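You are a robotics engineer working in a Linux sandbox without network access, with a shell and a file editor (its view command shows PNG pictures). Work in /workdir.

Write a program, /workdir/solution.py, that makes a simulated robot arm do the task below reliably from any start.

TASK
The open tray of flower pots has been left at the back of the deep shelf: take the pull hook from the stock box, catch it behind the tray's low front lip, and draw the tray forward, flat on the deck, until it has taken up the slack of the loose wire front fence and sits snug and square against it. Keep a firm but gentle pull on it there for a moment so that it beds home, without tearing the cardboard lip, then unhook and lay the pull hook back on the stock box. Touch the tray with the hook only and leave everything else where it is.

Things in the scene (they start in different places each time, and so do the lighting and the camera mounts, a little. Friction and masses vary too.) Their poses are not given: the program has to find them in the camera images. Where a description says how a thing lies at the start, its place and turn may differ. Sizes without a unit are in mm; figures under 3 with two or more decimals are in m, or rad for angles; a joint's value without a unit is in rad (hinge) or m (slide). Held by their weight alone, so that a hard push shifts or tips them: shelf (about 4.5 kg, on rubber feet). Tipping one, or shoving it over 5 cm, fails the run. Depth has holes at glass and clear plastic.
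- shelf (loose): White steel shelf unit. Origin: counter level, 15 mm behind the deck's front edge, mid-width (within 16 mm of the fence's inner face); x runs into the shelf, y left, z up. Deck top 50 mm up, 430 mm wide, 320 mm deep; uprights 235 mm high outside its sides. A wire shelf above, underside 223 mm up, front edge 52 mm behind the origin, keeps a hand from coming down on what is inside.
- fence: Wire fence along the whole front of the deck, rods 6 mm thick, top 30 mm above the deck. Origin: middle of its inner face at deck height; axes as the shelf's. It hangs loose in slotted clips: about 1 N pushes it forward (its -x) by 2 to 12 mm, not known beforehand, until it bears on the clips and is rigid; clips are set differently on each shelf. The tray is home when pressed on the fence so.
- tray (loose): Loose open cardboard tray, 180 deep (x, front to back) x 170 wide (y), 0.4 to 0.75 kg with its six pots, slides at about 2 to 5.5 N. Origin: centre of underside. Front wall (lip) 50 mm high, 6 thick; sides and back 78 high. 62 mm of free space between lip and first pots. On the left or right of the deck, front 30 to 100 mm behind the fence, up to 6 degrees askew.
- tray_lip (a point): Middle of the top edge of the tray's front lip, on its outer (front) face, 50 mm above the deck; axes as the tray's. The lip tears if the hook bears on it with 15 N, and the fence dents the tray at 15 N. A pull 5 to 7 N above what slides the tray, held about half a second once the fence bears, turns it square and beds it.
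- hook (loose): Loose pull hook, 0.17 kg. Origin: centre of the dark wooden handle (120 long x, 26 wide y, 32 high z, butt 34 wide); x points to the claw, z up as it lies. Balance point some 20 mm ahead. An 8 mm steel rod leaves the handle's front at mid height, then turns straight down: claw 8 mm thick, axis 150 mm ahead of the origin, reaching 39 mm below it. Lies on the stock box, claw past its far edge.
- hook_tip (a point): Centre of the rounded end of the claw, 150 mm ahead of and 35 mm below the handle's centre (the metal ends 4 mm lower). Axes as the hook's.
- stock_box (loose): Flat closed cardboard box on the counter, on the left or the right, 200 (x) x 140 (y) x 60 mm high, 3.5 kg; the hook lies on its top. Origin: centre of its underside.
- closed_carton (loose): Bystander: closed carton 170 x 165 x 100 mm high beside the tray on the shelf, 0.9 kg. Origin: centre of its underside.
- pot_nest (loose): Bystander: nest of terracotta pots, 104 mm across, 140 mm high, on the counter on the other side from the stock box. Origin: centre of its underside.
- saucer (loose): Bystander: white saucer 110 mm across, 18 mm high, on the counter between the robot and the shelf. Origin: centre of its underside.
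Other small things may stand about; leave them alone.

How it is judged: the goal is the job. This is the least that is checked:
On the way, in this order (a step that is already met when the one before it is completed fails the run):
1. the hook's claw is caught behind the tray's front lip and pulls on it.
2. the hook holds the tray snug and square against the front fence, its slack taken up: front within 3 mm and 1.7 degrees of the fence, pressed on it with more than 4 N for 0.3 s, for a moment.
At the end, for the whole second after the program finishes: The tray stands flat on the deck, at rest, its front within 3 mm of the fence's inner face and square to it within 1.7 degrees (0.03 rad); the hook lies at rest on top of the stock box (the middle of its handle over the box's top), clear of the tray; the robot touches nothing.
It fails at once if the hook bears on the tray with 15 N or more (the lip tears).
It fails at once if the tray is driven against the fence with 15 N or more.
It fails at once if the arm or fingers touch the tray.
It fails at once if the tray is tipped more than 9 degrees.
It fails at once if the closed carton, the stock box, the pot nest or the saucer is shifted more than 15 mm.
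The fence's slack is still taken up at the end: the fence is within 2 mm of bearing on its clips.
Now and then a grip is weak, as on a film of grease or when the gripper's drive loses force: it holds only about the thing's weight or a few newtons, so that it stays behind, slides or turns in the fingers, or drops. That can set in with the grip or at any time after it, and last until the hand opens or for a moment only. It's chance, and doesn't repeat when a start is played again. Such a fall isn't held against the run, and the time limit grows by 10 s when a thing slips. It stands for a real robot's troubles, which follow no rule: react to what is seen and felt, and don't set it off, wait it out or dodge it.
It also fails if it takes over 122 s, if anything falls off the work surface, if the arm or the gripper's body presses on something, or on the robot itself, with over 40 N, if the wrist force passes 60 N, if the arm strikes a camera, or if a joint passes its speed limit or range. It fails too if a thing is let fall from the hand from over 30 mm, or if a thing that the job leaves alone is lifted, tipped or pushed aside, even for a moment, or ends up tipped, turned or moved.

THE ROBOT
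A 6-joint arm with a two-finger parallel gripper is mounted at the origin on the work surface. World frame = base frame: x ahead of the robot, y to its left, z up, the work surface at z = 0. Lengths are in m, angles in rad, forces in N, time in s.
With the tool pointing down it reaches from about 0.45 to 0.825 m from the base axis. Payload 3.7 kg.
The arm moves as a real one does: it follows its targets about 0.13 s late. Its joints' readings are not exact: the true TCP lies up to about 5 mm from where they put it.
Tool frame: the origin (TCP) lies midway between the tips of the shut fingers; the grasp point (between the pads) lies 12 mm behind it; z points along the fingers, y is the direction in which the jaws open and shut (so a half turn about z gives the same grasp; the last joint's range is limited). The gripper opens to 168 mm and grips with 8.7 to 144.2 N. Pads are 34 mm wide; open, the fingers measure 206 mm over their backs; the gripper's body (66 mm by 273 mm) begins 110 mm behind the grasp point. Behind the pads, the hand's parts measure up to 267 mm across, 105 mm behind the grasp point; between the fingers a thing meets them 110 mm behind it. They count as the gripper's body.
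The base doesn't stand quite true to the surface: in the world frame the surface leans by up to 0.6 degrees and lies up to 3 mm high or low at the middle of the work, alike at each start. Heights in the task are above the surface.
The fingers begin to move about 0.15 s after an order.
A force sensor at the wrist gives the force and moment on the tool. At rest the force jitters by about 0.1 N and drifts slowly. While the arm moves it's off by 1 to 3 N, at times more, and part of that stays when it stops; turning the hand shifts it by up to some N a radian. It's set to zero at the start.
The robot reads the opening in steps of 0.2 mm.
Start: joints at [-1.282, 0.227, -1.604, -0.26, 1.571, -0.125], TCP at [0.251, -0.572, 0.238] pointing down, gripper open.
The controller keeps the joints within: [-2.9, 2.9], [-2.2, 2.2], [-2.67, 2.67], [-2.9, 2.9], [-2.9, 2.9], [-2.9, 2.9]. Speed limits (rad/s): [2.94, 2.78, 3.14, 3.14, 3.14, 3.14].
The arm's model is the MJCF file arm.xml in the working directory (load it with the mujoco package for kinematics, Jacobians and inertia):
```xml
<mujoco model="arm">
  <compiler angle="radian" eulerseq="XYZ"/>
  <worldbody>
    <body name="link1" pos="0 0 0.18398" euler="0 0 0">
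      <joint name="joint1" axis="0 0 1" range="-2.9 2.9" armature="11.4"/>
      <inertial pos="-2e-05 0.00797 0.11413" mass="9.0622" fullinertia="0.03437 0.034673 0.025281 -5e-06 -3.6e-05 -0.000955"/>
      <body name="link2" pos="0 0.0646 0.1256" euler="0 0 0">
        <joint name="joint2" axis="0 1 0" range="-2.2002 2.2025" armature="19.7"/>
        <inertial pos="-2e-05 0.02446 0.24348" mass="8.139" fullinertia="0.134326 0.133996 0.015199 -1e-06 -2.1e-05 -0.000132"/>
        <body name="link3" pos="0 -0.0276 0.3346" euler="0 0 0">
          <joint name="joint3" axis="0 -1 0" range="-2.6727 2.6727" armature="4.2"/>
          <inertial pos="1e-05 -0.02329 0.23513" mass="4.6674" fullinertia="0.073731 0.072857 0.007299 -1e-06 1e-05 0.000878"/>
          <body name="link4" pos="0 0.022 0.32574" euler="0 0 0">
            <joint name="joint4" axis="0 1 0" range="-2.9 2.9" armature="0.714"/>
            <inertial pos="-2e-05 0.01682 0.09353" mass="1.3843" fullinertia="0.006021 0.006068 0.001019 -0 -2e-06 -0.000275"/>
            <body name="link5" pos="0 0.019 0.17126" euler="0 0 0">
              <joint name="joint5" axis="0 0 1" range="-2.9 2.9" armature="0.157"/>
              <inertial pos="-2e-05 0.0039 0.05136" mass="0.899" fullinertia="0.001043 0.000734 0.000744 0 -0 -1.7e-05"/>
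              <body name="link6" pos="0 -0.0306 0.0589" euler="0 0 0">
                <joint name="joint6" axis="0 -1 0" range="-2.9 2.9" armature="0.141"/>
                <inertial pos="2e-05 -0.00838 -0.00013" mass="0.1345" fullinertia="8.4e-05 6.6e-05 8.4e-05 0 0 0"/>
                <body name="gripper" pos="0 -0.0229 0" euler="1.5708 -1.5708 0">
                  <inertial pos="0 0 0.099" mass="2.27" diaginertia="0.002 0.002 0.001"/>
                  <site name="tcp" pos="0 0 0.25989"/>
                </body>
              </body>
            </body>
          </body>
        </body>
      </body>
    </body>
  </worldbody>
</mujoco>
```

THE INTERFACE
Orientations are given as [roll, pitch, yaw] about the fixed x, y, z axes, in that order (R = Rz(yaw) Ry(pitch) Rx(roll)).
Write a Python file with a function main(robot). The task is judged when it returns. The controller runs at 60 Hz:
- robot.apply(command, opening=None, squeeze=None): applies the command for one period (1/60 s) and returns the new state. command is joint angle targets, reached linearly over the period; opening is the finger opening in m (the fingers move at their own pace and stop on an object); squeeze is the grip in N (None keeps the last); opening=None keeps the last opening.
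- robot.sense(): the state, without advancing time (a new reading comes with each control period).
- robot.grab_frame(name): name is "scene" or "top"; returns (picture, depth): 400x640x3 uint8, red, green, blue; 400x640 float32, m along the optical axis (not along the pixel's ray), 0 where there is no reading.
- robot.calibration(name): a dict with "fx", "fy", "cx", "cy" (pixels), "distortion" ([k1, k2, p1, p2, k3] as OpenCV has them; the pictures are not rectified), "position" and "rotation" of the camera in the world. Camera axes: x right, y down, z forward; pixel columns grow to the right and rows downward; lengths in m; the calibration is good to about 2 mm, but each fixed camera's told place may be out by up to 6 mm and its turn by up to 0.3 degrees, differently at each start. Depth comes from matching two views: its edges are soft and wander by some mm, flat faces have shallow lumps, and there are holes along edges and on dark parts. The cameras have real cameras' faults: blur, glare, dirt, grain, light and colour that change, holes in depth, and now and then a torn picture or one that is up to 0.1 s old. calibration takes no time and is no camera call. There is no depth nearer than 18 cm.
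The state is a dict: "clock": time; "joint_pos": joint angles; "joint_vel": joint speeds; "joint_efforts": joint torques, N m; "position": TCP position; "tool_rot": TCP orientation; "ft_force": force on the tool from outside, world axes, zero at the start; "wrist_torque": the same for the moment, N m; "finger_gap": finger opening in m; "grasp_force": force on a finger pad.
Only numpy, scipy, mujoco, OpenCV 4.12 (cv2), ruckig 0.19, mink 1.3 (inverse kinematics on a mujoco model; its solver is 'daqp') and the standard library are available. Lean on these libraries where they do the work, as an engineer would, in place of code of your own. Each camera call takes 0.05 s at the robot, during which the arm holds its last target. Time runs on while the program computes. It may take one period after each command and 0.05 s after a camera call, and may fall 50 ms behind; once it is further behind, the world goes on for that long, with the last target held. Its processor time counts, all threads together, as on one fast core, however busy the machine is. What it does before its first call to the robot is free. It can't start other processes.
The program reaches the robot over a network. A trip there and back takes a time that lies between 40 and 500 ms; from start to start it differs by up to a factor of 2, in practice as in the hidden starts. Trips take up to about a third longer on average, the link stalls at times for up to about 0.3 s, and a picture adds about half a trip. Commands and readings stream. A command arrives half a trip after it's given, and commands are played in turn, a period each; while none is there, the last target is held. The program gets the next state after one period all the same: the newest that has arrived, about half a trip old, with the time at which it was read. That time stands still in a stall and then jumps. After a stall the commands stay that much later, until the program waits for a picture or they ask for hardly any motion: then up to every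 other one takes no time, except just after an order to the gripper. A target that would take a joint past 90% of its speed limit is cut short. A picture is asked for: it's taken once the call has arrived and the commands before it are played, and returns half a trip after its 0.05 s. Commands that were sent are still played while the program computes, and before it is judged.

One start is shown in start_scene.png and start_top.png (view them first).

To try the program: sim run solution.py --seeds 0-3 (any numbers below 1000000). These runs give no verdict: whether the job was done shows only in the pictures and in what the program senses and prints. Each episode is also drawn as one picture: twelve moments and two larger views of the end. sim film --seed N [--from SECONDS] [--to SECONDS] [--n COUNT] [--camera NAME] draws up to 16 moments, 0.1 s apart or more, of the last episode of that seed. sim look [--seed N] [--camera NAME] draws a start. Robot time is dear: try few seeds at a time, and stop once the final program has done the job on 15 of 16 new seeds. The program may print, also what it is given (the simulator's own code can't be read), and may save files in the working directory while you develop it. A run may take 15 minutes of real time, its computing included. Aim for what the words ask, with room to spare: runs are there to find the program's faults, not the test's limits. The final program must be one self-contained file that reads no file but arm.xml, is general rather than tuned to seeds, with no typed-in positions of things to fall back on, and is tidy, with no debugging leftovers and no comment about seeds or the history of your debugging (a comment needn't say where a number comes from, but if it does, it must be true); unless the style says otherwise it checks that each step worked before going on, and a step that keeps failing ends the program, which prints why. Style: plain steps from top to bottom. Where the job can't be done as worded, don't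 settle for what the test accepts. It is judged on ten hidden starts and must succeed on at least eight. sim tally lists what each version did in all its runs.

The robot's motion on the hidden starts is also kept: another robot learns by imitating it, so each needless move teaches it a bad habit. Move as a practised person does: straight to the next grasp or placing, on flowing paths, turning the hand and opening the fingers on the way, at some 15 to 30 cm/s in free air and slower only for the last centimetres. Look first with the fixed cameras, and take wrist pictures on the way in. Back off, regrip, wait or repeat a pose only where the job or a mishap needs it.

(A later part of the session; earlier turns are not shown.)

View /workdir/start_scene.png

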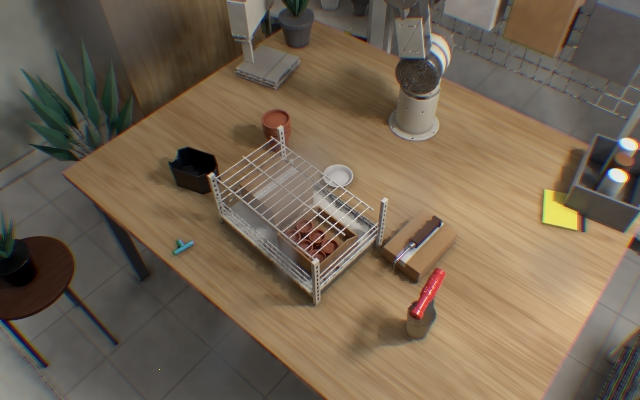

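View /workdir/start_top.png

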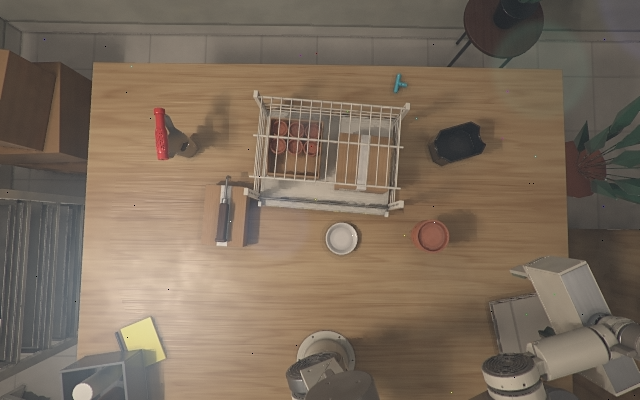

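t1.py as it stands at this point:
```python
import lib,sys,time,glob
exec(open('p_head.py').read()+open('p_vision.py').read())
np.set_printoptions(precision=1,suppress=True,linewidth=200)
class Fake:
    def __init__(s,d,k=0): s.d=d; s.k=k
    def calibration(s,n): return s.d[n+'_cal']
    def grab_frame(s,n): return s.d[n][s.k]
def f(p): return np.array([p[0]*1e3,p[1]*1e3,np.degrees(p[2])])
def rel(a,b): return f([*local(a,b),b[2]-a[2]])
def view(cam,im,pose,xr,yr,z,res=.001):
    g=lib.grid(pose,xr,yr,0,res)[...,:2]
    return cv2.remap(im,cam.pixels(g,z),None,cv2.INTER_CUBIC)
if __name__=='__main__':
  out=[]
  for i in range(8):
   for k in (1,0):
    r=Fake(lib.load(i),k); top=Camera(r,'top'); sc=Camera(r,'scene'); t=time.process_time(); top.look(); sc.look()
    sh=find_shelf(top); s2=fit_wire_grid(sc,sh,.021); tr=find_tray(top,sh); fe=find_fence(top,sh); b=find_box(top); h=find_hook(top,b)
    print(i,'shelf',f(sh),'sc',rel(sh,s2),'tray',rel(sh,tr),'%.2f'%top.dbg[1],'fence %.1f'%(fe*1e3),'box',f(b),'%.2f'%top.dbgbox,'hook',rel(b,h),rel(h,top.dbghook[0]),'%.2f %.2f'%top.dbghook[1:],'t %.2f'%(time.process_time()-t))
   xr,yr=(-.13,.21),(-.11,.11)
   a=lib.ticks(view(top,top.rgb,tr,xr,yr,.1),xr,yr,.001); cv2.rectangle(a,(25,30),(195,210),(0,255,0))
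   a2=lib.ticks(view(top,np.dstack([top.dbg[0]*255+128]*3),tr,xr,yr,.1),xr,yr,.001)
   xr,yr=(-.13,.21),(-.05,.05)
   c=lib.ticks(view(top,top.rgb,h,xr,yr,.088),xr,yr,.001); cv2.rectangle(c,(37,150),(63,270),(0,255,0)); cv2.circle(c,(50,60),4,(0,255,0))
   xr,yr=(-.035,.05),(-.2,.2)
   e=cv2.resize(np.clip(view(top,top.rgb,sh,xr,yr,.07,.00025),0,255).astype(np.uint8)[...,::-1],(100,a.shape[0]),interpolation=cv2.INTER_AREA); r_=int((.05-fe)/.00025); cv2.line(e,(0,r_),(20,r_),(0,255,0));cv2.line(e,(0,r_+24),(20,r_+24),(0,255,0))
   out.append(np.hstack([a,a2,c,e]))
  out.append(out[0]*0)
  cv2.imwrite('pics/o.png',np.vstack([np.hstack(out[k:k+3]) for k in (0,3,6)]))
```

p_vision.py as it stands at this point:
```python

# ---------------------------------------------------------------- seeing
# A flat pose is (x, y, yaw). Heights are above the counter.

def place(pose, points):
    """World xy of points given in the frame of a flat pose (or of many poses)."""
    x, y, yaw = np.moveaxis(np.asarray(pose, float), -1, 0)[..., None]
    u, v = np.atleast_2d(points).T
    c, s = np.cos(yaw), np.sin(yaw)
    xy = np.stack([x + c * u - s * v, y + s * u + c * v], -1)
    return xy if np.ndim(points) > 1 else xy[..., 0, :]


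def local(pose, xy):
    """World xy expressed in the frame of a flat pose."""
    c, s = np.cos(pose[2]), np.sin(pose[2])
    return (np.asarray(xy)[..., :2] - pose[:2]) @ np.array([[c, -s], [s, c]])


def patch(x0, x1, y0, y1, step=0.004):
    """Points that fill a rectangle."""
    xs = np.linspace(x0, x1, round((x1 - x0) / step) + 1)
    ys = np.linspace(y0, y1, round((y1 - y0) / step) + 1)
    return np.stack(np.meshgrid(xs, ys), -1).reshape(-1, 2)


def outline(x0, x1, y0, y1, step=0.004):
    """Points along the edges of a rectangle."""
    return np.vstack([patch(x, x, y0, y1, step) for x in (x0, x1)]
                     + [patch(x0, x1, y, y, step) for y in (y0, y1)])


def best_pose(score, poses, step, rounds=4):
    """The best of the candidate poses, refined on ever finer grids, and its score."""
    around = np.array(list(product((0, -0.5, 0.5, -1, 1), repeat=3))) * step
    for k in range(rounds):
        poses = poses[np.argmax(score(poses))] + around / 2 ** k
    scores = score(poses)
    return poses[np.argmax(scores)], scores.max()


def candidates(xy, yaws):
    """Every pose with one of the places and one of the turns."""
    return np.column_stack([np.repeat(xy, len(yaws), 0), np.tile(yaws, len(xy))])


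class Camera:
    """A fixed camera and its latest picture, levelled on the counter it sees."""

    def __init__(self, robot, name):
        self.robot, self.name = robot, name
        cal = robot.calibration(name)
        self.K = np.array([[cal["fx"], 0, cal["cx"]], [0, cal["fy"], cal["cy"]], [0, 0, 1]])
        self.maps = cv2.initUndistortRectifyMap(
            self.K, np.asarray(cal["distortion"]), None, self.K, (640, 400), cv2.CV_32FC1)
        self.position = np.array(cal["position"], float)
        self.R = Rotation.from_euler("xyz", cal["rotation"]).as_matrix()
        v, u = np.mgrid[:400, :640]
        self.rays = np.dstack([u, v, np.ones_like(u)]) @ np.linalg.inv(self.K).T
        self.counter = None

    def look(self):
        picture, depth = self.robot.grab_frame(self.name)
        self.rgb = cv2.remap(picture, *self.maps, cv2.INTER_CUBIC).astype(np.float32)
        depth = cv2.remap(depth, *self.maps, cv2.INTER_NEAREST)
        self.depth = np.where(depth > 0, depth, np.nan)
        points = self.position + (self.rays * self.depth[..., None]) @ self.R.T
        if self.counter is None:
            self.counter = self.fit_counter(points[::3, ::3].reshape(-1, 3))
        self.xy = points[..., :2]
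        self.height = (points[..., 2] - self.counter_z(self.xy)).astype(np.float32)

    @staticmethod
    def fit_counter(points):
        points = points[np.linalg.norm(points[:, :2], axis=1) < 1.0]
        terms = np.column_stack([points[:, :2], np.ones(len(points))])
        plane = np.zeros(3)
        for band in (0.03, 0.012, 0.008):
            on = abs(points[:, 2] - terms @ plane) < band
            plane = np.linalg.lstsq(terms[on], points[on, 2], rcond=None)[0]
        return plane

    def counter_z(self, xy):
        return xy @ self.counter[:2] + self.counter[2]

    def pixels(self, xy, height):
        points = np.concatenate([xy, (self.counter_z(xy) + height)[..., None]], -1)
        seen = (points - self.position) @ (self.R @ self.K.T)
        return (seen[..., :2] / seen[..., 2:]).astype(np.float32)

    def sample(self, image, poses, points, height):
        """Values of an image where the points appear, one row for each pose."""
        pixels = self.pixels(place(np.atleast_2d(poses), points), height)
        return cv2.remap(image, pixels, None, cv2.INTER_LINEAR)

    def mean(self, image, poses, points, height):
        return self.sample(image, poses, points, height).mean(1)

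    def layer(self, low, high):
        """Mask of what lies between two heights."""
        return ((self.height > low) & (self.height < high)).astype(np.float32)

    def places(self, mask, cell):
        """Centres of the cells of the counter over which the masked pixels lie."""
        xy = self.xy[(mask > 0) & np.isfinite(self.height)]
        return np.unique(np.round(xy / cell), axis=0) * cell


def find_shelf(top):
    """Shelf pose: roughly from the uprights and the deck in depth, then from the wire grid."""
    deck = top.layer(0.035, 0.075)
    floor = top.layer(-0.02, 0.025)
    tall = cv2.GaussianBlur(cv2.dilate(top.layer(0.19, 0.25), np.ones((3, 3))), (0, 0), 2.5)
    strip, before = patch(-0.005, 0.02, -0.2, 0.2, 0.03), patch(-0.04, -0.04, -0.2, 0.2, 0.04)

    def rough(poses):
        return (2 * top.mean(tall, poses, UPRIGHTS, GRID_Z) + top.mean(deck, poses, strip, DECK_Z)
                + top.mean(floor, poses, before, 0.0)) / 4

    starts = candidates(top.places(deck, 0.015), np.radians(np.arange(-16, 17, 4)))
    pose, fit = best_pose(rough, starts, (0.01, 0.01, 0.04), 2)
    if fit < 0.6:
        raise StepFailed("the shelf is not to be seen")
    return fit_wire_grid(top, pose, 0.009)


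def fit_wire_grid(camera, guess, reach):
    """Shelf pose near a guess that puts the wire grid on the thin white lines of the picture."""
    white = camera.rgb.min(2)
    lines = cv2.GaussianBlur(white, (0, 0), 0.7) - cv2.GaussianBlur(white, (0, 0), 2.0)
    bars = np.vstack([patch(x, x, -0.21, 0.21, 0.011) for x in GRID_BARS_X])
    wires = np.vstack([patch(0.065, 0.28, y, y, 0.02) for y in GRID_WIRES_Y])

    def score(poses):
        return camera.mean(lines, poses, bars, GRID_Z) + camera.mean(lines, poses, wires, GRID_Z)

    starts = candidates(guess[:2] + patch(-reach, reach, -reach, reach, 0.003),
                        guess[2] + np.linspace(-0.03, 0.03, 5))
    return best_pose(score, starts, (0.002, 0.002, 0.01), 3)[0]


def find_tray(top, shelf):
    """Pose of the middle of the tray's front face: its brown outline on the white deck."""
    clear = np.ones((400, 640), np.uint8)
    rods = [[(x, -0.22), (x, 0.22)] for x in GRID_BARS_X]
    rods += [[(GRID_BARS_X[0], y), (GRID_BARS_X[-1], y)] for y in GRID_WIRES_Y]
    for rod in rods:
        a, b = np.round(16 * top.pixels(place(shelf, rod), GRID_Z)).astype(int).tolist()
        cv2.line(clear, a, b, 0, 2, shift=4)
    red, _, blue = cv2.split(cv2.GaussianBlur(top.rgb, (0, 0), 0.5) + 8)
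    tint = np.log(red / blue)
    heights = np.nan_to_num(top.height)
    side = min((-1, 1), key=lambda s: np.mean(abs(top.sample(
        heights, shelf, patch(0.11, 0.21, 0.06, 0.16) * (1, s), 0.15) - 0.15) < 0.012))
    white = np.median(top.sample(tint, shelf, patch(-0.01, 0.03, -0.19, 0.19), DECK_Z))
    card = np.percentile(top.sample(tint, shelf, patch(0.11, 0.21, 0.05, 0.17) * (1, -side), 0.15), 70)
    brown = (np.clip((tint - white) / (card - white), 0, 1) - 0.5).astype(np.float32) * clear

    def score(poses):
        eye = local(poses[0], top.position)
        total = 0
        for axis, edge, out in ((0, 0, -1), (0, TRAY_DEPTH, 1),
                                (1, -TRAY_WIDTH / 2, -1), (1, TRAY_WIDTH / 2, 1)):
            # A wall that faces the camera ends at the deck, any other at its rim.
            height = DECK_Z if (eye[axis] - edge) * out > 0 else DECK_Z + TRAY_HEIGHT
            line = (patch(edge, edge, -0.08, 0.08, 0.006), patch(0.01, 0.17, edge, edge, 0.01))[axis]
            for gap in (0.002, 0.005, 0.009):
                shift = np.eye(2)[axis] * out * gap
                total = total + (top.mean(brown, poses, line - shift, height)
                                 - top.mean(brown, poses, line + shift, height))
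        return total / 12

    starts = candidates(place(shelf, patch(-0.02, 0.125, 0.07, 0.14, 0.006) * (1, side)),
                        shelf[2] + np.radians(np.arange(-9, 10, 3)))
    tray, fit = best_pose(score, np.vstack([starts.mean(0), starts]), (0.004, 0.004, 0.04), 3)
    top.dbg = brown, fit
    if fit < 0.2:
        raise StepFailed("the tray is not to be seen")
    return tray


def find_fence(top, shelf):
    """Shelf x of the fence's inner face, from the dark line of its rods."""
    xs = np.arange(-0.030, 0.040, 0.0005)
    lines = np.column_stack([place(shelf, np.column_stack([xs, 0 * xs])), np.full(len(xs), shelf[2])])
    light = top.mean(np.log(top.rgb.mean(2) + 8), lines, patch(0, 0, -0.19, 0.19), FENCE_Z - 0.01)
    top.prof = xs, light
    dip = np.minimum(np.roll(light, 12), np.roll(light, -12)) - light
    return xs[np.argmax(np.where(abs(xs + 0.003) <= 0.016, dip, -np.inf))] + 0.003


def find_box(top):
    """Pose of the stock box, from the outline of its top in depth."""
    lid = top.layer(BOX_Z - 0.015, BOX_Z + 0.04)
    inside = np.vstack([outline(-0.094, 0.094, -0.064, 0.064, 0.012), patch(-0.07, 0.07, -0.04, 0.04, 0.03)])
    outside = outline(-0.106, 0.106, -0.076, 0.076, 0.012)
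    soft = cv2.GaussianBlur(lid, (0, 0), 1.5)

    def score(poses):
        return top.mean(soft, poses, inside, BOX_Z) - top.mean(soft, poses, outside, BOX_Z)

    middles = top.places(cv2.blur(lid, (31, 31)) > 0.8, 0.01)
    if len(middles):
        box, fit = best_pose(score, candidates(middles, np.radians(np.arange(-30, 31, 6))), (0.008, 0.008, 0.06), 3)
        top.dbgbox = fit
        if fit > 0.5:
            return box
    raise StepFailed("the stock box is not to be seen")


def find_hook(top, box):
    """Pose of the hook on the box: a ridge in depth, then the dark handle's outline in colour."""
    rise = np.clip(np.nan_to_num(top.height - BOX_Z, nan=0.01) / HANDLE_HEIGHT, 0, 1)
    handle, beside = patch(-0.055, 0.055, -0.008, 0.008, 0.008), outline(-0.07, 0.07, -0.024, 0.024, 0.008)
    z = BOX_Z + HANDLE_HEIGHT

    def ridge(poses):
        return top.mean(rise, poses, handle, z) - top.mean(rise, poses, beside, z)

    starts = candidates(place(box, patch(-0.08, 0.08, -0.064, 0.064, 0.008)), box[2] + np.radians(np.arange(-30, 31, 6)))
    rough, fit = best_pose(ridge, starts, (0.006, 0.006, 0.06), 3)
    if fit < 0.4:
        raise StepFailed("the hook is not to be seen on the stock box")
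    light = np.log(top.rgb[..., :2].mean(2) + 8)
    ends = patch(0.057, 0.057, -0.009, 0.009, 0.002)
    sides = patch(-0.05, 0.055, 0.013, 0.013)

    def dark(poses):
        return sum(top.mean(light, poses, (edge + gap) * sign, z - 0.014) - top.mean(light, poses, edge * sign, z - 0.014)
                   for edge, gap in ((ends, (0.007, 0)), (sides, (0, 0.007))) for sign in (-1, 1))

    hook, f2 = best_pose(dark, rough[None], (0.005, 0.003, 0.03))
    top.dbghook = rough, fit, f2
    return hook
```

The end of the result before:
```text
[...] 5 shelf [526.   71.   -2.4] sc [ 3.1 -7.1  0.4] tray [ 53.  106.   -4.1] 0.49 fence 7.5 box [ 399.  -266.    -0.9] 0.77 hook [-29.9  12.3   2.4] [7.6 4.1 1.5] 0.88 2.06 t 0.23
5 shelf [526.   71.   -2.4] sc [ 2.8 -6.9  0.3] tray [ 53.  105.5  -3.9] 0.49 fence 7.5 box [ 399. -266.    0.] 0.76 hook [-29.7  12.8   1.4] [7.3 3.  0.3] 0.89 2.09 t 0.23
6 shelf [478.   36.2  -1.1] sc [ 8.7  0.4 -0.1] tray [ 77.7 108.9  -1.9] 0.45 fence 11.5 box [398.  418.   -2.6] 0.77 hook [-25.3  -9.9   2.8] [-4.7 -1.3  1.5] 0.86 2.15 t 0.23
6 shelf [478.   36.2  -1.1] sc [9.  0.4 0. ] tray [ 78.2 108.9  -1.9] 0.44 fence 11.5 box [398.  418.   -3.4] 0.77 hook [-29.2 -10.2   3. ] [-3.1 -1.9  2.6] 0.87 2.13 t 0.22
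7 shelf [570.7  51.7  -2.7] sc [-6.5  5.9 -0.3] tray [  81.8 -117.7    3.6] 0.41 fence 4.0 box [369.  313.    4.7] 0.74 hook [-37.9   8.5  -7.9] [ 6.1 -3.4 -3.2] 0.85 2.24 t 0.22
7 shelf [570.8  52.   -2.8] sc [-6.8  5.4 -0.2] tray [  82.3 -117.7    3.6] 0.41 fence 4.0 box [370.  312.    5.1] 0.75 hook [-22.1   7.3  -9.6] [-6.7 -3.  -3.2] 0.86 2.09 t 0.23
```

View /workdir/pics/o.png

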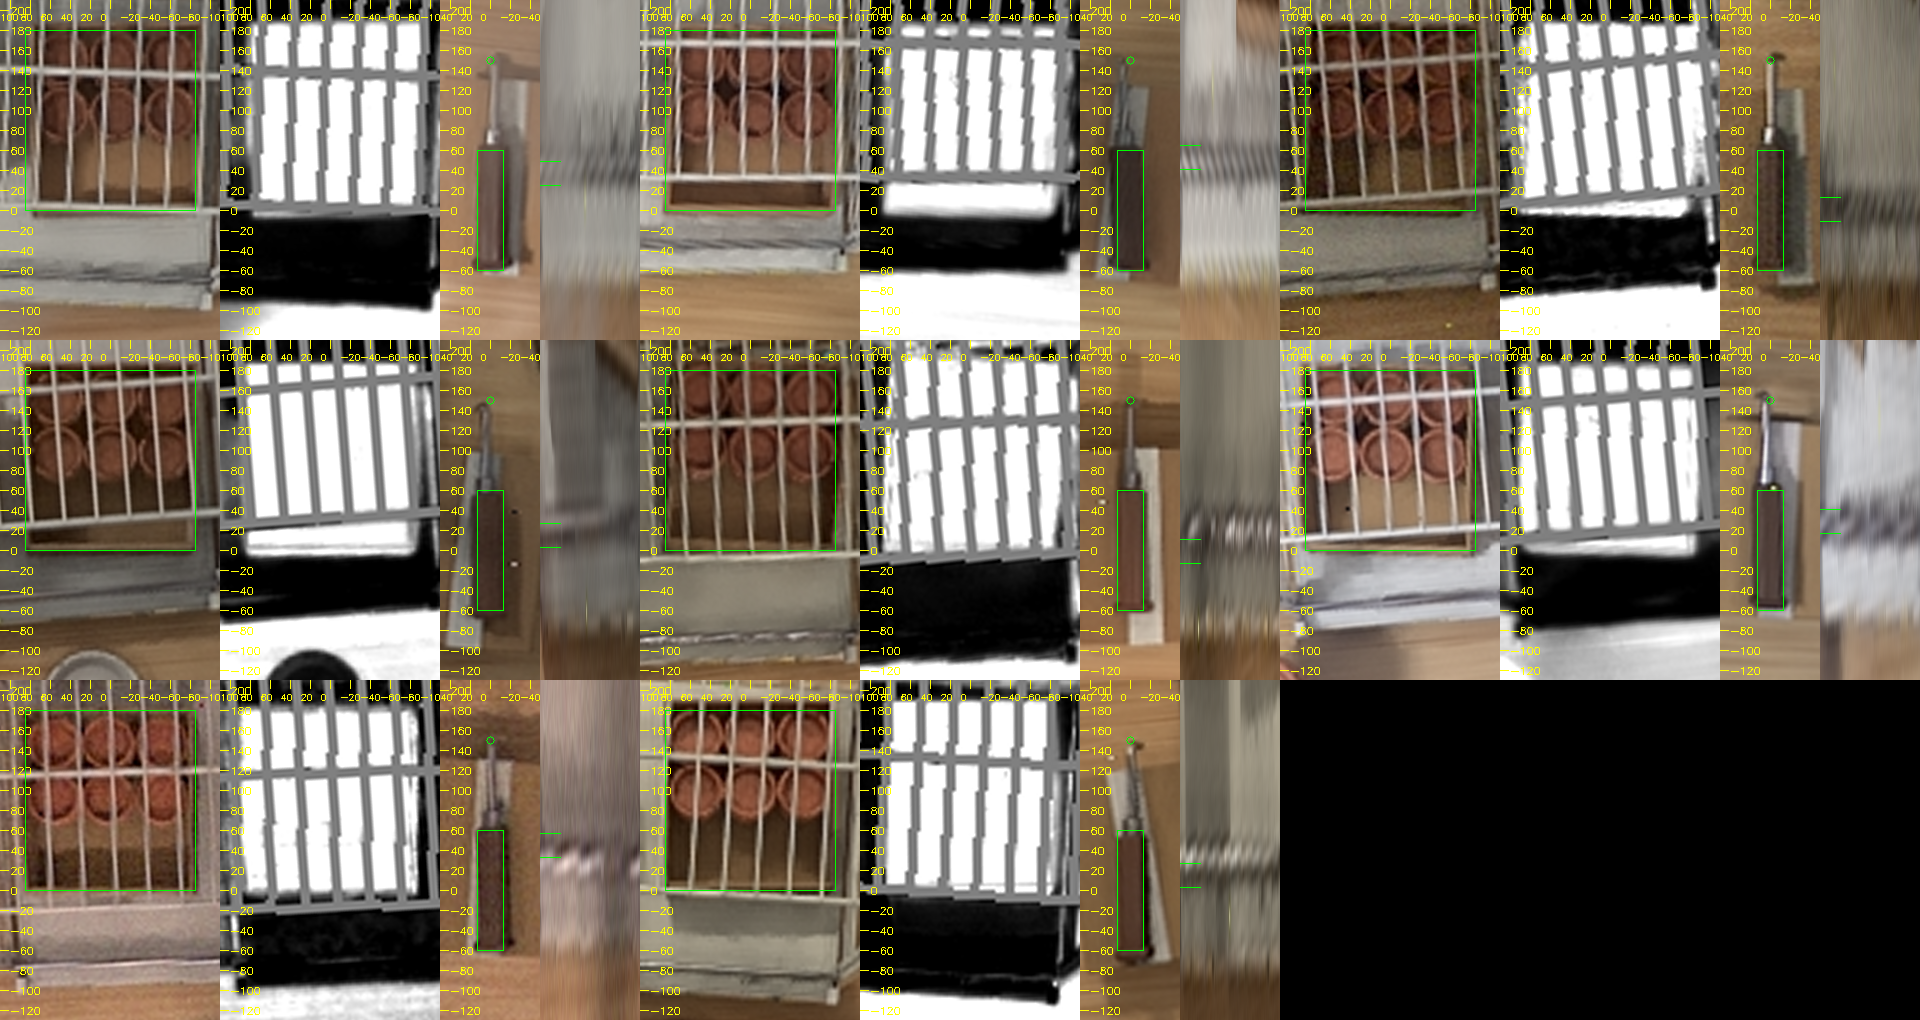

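```bash
cd /workdir; cat > t2.py <<'E'
from t1 import *
A=[];B=[];C=[]
for i in range(8):
    r=Fake(lib.load(i),1); top=Camera(r,'top'); top.look(); b=find_box(top); h=find_hook(top,b)
    xr,yr=(-.1,.18),(-.055,.055); res=.0005
    A.append(lib.ticks(view(top,top.rgb*1.3,h,xr,yr,.08,res),xr,yr,res,.01))
    hh=cv2.applyColorMap(np.clip(np.nan_to_num(top.height-.03)/.07*255,0,255).astype(np.uint8),cv2.COLORMAP_TURBO)[...,::-1].astype(np.float32)
    B.append(lib.ticks(view(top,hh,h,xr,yr,.08,res),xr,yr,res,.01))
cv2.imwrite('pics/o.png',np.vstack([np.hstack(A),np.hstack(B)]))
# elbow angle vs radius, tcp height and back tilt
for z in (.07,.11,.14):
  for a in (-15,-8,0,8,15):
    r=np.arange(.32,.52,.02); rp=np.sqrt(r*r-.078**2); t=np.radians(a)
    d=np.hypot(rp-.3134*np.sin(t)-.2302*np.cos(t),z+.3134*np.cos(t)-.2302*np.sin(t)-.3096)
    print(z,a,' '.join('%.2f:%.2f'%x for x in zip(r,np.arccos((d*d-.3346**2-.32574**2)/2/.3346/.32574))))
E
python t2.py; sim look --seed 0 --camera x 2>&1 | tail -3
```

View /workdir/pics/o.png

```text
0.07 -15 0.32:2.50 0.34:2.44 0.36:2.39 0.38:2.33 0.40:2.27 0.42:2.21 0.44:2.14 0.46:2.08 0.48:2.01 0.50:1.94
0.07 -8 0.32:2.64 0.34:2.59 0.36:2.54 0.38:2.48 0.40:2.42 0.42:2.36 0.44:2.30 0.46:2.24 0.48:2.17 0.50:2.11
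0.07 0 0.32:2.81 0.34:2.76 0.36:2.71 0.38:2.65 0.40:2.60 0.42:2.54 0.44:2.48 0.46:2.41 0.48:2.35 0.50:2.29
0.07 8 0.32:2.98 0.34:2.93 0.36:2.87 0.38:2.82 0.40:2.76 0.42:2.70 0.44:2.63 0.46:2.57 0.48:2.51 0.50:2.44
0.07 15 0.32:nan 0.34:3.06 0.36:3.00 0.38:2.94 0.40:2.87 0.42:2.81 0.44:2.75 0.46:2.68 0.48:2.62 0.50:2.56
0.11 -15 0.32:2.42 0.34:2.37 0.36:2.31 0.38:2.26 0.40:2.20 0.42:2.14 0.44:2.08 0.46:2.02 0.48:1.95 0.50:1.88
0.11 -8 0.32:2.56 0.34:2.51 0.36:2.46 0.38:2.41 0.40:2.36 0.42:2.30 0.44:2.24 0.46:2.18 0.48:2.12 0.50:2.06
0.11 0 0.32:2.72 0.34:2.68 0.36:2.63 0.38:2.58 0.40:2.53 0.42:2.48 0.44:2.42 0.46:2.36 0.48:2.30 0.50:2.24
0.11 8 0.32:2.88 0.34:2.84 0.36:2.80 0.38:2.75 0.40:2.70 0.42:2.65 0.44:2.59 0.46:2.53 0.48:2.47 0.50:2.41
0.11 15 0.32:3.01 0.34:2.99 0.36:2.95 0.38:2.90 0.40:2.84 0.42:2.78 0.44:2.73 0.46:2.67 0.48:2.60 0.50:2.54
0.14 -15 0.32:2.34 0.34:2.30 0.36:2.25 0.38:2.20 0.40:2.14 0.42:2.09 0.44:2.03 0.46:1.96 0.48:1.90 0.50:1.83
0.14 -8 0.32:2.48 0.34:2.44 0.36:2.40 0.38:2.35 0.40:2.30 0.42:2.24 0.44:2.19 0.46:2.13 0.48:2.07 0.50:2.01
0.14 0 0.32:2.64 0.34:2.60 0.36:2.56 0.38:2.52 0.40:2.47 0.42:2.42 0.44:2.37 0.46:2.31 0.48:2.26 0.50:2.20
0.14 8 0.32:2.79 0.34:2.77 0.36:2.73 0.38:2.69 0.40:2.65 0.42:2.60 0.44:2.54 0.46:2.49 0.48:2.43 0.50:2.37
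0.14 15 0.32:2.92 0.34:2.90 0.36:2.88 0.38:2.84 0.40:2.79 0.42:2.74 0.44:2.69 0.46:2.63 0.48:2.57 0.50:2.51
refused: cameras: scene, top
/workdir/t2.py:15: RuntimeWarning: invalid value encountered in arccos
  print(z,a,' '.join('%.2f:%.2f'%x for x in zip(r,np.arccos((d*d-.3346**2-.32574**2)/2/.3346/.32574))))
```

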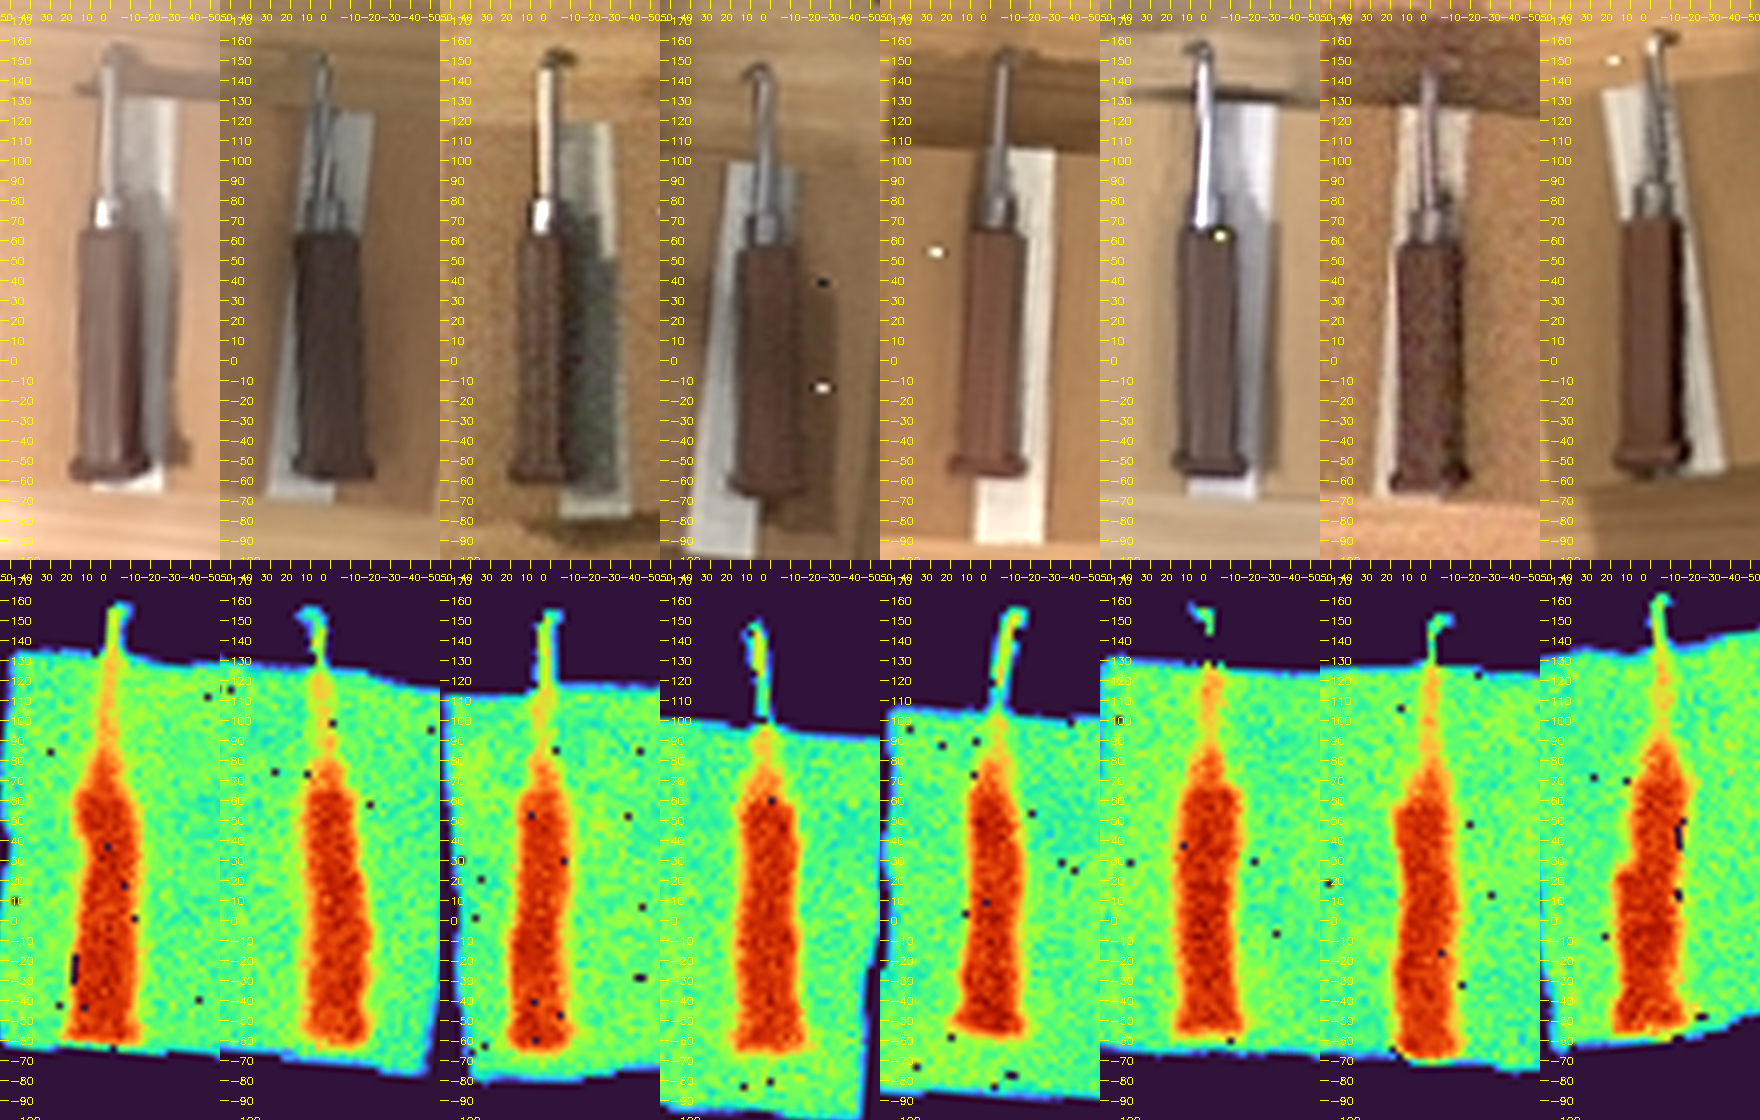

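```bash
cd /workdir; python - <<'E'
s=open('p_vision.py').read()
a=s.index("    def score(poses):\n        eye"); b=s.index("    starts = candidates(place(shelf, patch(-0.02")
s=s[:a]+'''    def score(poses):
        return top.contrast(brown, poses, (0, TRAY_DEPTH), TRAY_WIDTH, (DECK_Z, DECK_Z + TRAY_HEIGHT),
                            (0.002, 0.005, 0.009))

'''+s[b:]
s=s.replace("np.vstack([starts.mean(0), starts])","starts")
s=s.replace('''    def layer(self''','''    def contrast(self, image, poses, span, width, heights, gaps):
        """Inside minus outside of the image, across the outline of a block at each pose."""
        eye = local(np.mean(poses, 0), self.position)
        limits = np.array([span, (-width / 2, width / 2)])
        total = 0
        for axis, end, gap in product((0, 1), (0, 1), gaps):
            out = np.eye(2)[axis] * (2 * end - 1)
            edge = np.linspace(limits[:, 0], limits[:, 1], 24)[2:-2]
            edge[:, axis] = limits[axis, end]
            # A side that faces the camera shows its foot as the outline, any other its rim.
            height = heights[0] if (eye - edge[0]) @ out > 0 else heights[1]
            total = total + (self.mean(image, poses, edge - gap * out, height)
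                             - self.mean(image, poses, edge + gap * out, height))
        return total / (4 * len(gaps))

    def layer(self''')
a=s.index("    light = np.log(top.rgb[..., :2]")
s=s[:a]+'''    red, green, _ = cv2.split(np.log(top.rgb + 8))
    wood = red - 2 * green

    def edges(poses):
        return ridge(poses) + top.contrast(wood, poses, (-0.06, 0.06), HANDLE_WIDTH,
                                           (BOX_Z + 0.004, z - 0.004), (0.002, 0.004))

    starts = candidates(place(rough, patch(-0.009, 0.006, -0.003, 0.003, 0.003)), rough[2] + np.linspace(-0.06, 0.06, 5))
    hook, f2 = best_pose(edges, starts, (0.002, 0.002, 0.02), 3)
    top.dbghook = rough, fit, f2
    return hook

'''
open('p_vision.py','w').write(s)
E
python t1.py | sed 's/.*box/box/'; python t2.py >/dev/null 2>&1
cat > p_arm.py <<'E'

# ---------------------------------------------------------------- moving
# A hand pose is (x, y, z, pitch, yaw) of the grasp point. At zero pitch the fingers point down;
# a positive pitch leans the hand away from the robot and dips the claw of a hook that it holds.

def turn(pitch, yaw):
    return Rotation.from_euler("yz", [pitch, yaw]).as_matrix()


class Arm:
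    """Streams hand poses to the robot and keeps its recent readings."""

    DOWN = np.diag([1.0, -1.0, -1.0])
    GRASP_DEPTH = 0.012

    def __init__(self, robot, model):
        self.robot, self.model, self.data = robot, model, mujoco.MjData(model)
        self.state = robot.sense()
        self.readings = deque([self.state], maxlen=120)
        self.joints = np.array(self.state["joint_pos"])
        self.pose = self.pose_of(self.state)

    @classmethod
    def pose_of(cls, state):
        R = Rotation.from_euler("xyz", state["tool_rot"]).as_matrix()
        _, pitch, yaw = Rotation.from_matrix(R @ cls.DOWN).as_euler("xyz")
        return np.array([*(state["position"] - cls.GRASP_DEPTH * R[:, 2]), pitch, yaw])

    def solve(self, pose, joints):
        """Joint angles for a hand pose, by Newton steps from nearby ones; None if there are none."""
        R = turn(*pose[3:]) @ self.DOWN
        tcp = pose[:3] + self.GRASP_DEPTH * R[:, 2]
        jacobian = np.zeros((6, 6))
        self.data.qpos[:] = joints
        for _ in range(40):
            mujoco.mj_kinematics(self.model, self.data)
            mujoco.mj_comPos(self.model, self.data)
            twist = Rotation.from_matrix(R @ self.data.site_xmat[0].reshape(3, 3).T).as_rotvec()
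            error = np.r_[tcp - self.data.site_xpos[0], twist]
            if np.linalg.norm(error) < 1e-6:
                return self.data.qpos.copy()
            mujoco.mj_jacSite(self.model, self.data, jacobian[:3], jacobian[3:], 0)
            step = np.linalg.solve(jacobian, error)
            self.data.qpos += step / max(1, abs(step).max() / 0.3)
        return None

    def send(self, pose, **gripper):
        joints = self.solve(pose, self.joints)
        if joints is None or np.any(abs(joints) > self.model.jnt_range[:, 1] - 0.012):
            raise StepFailed("the hand cannot reach where it has to go")
        self.pose, self.joints = np.array(pose), joints
        self.state = self.robot.apply(joints, **gripper)
        if self.state["clock"] > self.readings[-1]["clock"]:
            self.readings.append(self.state)

    def recent(self, key, count=6):
        return np.array([state[key] for state in list(self.readings)[-count:]])

    def force(self, count=6):
        return self.recent("ft_force", count).mean(0)

    def hold(self, seconds):
        for _ in range(round(seconds / DT)):
            self.send(self.pose)

    def path(self, legs, blend=0.45):
        """Poses, one a period, along (pose, speed) legs with corners and speed changes rounded."""
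        poses, times = [self.pose], [0.0]
        for pose, speed in legs:
            change = pose - poses[-1]
            times.append(times[-1] + max(np.linalg.norm(change[:3]) / speed, abs(change[3:]).max() / 1.0, DT))
            poses.append(pose)
        window = np.hanning(round(blend / DT) + 2)[1:-1]
        ticks = np.arange(-len(window) + 2, times[-1] / DT + len(window)) * DT
        return np.column_stack([np.convolve(np.interp(ticks, times, values), window / window.sum(), "valid")
                                for values in np.transpose(poses)])

    def move(self, *legs, blend=0.45):
        for pose in self.path(legs, blend):
            self.send(pose)

E
cat > logwrap.py <<'E'

import pickle as _pk, traceback as _tb
_main=main
class _W:
    def __init__(s,r): s.r=r; s.log=[]; s.frames=[]
    def apply(s,q,**k):
        st=s.r.apply(q,**k); s.log.append((np.array(q),k,st)); return st
    def sense(s): return s.r.sense()
    def calibration(s,n): return s.r.calibration(n)
    def grab_frame(s,n):
        f=s.r.grab_frame(n); s.frames.append((n,len(s.log),f)); return f
def main(robot):
    global _w
    _w=w=_W(robot)
    try: _main(w)
    except Exception: print(_tb.format_exc())
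    for n in ('top','scene'): w.grab_frame(n)
    d={n+'_cal':robot.calibration(n) for n in('top','scene')}
    for n in ('top','scene'): d[n]=[f for m,_,f in w.frames if m==n]; d[n+'_at']=[i for m,i,f in w.frames if m==n]
    d['log']=w.log
    tag='%.6f'%(d['top_cal']['position'][0]+d['scene_cal']['position'][1]); print('TAG',tag)
    _pk.dump(d,open('data/run_%s.pkl'%tag,'wb'))
E
cat > exp1.py <<'E'

def main(robot):
    model=mujoco.MjModel.from_xml_path('arm.xml')
    top,sc=Camera(robot,'top'),Camera(robot,'scene'); top.look(); sc.look()
    sh=find_shelf(top); s2=fit_wire_grid(sc,sh,.021)
    d=(s2-sh)[:2]*.45; top.position[:2]+=d; top.xy+=d; sh[:2]+=d
    tr=find_tray(top,sh); fe=find_fence(top,sh); b=find_box(top); h=find_hook(top,b)
    pl=(top.counter+sc.counter)/2; m=pl@[.6,0,1]; pl[2]+=np.clip(m,-.003,.003)-m
    Z=lambda xy,z: np.r_[xy,z+pl@np.r_[xy,1]]
    print(local(sh,tr),tr[2]-sh[2],fe)
    arm=Arm(robot,model); a=np.radians(8); p=np.radians(10); g=np.array([.02,0,.004])
    up=lambda z:np.array([0,0,z,0,0])
    G=np.r_[Z(place(h,g[:2]),.076+g[2]),-a,h[2]]
    arm.send(arm.pose,opening=.07,squeeze=120)
    arm.move((G+up(.11),.28),(G+up(.03),.2),(G,.08))
    arm.send(arm.pose,opening=0); arm.hold(1.5)
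    def at(x,y,z): return np.r_[Z(place(sh,(x,y)),z)-turn(p,sh[2])@(HOOK_TIP-g),p-a,sh[2]]
    x,y=local(sh,tr); pre=at(-.04,y,.135)
    if abs(local(sh,h)[1])>0: 
        w=at(-.06,local(sh,h)[1]*.8,.15)
    arm.move((G+up(.06),.15),(w,.25),(pre,.25),(at(x+.028,y,.125),.15),(at(x+.028,y,.077),.08))
    arm.hold(1.0); f0=arm.force(); ax=np.r_[np.cos(sh[2]),np.sin(sh[2]),0]
    arm.move((at(fe+.02,y,.077),.04))
    xx=fe+.02; fs=[]
    for i in range(1500):
        xx-=.002*DT; arm.send(at(xx,y,.077)); F=(arm.force(3)-f0)@ax
        if F>8.5 or xx<fe-.02: break
    print('stop',xx-.01,F); arm.hold(1.5)
    top.look(); sc.look()
    arm.move((at(xx+.012,y,.077),.04),(at(xx+.014,y,.125),.1),(at(-.05,y,.135),.2),(w,.25),(G+up(.06),.25),(G+up(.01),.12),(G,.04))
    arm.hold(.7); arm.send(arm.pose,opening=.07); arm.hold(.7); arm.move((G+up(.1),.2))
E
cat > go.sh <<'E'
#!/bin/bash
# usage: go.sh program seeds ; files each run's log under its seed
sim run $1 --seeds $2 > last.txt 2>&1; cat last.txt
awk '/^seed/{s=$2+0} /TAG/{print "mv data/run_"$2".pkl data/r"s".pkl"}' last.txt | bash
E
chmod +x go.sh; cat p_head.py p_vision.py p_arm.py exp1.py logwrap.py > dev.py; ./go.sh dev.py 0-1
```

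View /workdir/pics/o.png

```text
box [381. 348.   3.] 0.76 hook [-30.3   9.9   1.7] [-0.4 -3.5 -2.1] 0.88 1.33 t 0.28
box [381.  348.    2.6] 0.77 hook [-30.6   9.7   2.1] [-0.8 -3.2 -1.3] 0.86 1.30 t 0.25
box [ 423.  -446.    -3.9] 0.75 hook [-25.9  -5.1   7.7] [2.4 1.8 0.9] 0.86 1.33 t 0.24
box [ 423.  -446.    -3.4] 0.74 hook [-25.6  -5.1   7.3] [1.4 3.4 1.7] 0.87 1.32 t 0.24
box [433.  346.    4.3] 0.75 hook [-20.5  19.7  -4. ] [-0.3 -0.2  0.1] 0.84 1.16 t 0.22
box [434.  347.    4.7] 0.76 hook [-21.3  18.5  -4. ] [ 3.3  0.2 -1.1] 0.87 1.18 t 0.23
box [ 489.  -300.    -2.1] 0.75 hook [-1.9 -9.6  6.9] [-0.7  3.1  0. ] 0.88 1.14 t 0.24
box [ 489.  -300.    -2.1] 0.75 hook [ -1.3 -10.1   7.4] [-1.3  3.7 -2.3] 0.89 1.15 t 0.25
box [450.  293.    4.3] 0.72 hook [-7.5  9.2  0.1] [ 0.8 -4.3  2. ] 0.86 1.26 t 0.22
box [450.  293.    3.4] 0.73 hook [-7.3  9.   0.7] [ 1.3 -4.1 -2. ] 0.84 1.23 t 0.21
box [ 399.  -266.    -0.9] 0.77 hook [-27.5  13.6   2.9] [5.2 2.9 1. ] 0.88 1.42 t 0.22
box [ 399. -266.    0.] 0.76 hook [-27.4  13.8   1.9] [ 5.   2.  -0.1] 0.89 1.46 t 0.22
box [398.  418.   -2.6] 0.77 hook [-27.9  -9.2   2.6] [-2.2 -2.1  1.7] 0.86 1.58 t 0.22
box [398.  418.   -3.4] 0.77 hook [-27.5  -9.7   3.4] [-4.9 -2.2  2.1] 0.87 1.60 t 0.20
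box [369.  313.    4.7] 0.74 hook [-31.9   8.   -8.3] [ 0.1 -3.7 -2.9] 0.85 1.60 t 0.22
box [370.  312.    5.1] 0.75 hook [-32.    9.1  -8.7] [ 3.3 -3.2 -4.2] 0.86 1.63 t 0.23
seed 0: ran (37.55 s, 0.27 s of it while the program computed)
  peaks (forces smoothed over 0.04 s; joint_speed as a share of its limit): {'wrist_N': 13.87, 'joint_speed': 0.4}
  printed:
    [ 0.07201909 -0.10356058] 0.02500000000000001 0.009500000000000033
    stop -0.003799999999999826 8.66592124546948
    TAG 1.181885
seed 1: ran (32.81 s, 0.17 s of it while the program computed)
  peaks (forces smoothed over 0.04 s; joint_speed as a share of its limit): {'wrist_N': 15.12, 'joint_speed': 0.25}
  printed:
    [ 0.04003977 -0.10929777] -0.010000000000000009 0.013500000000000036
    stop 0.001199999999999939 8.664059703262549
    TAG 1.139551
seed 0 drawn, picture: /workdir/pics/film_10_0.png
seed 1 drawn, picture: /workdir/pics/film_10_1.png
2 run
```

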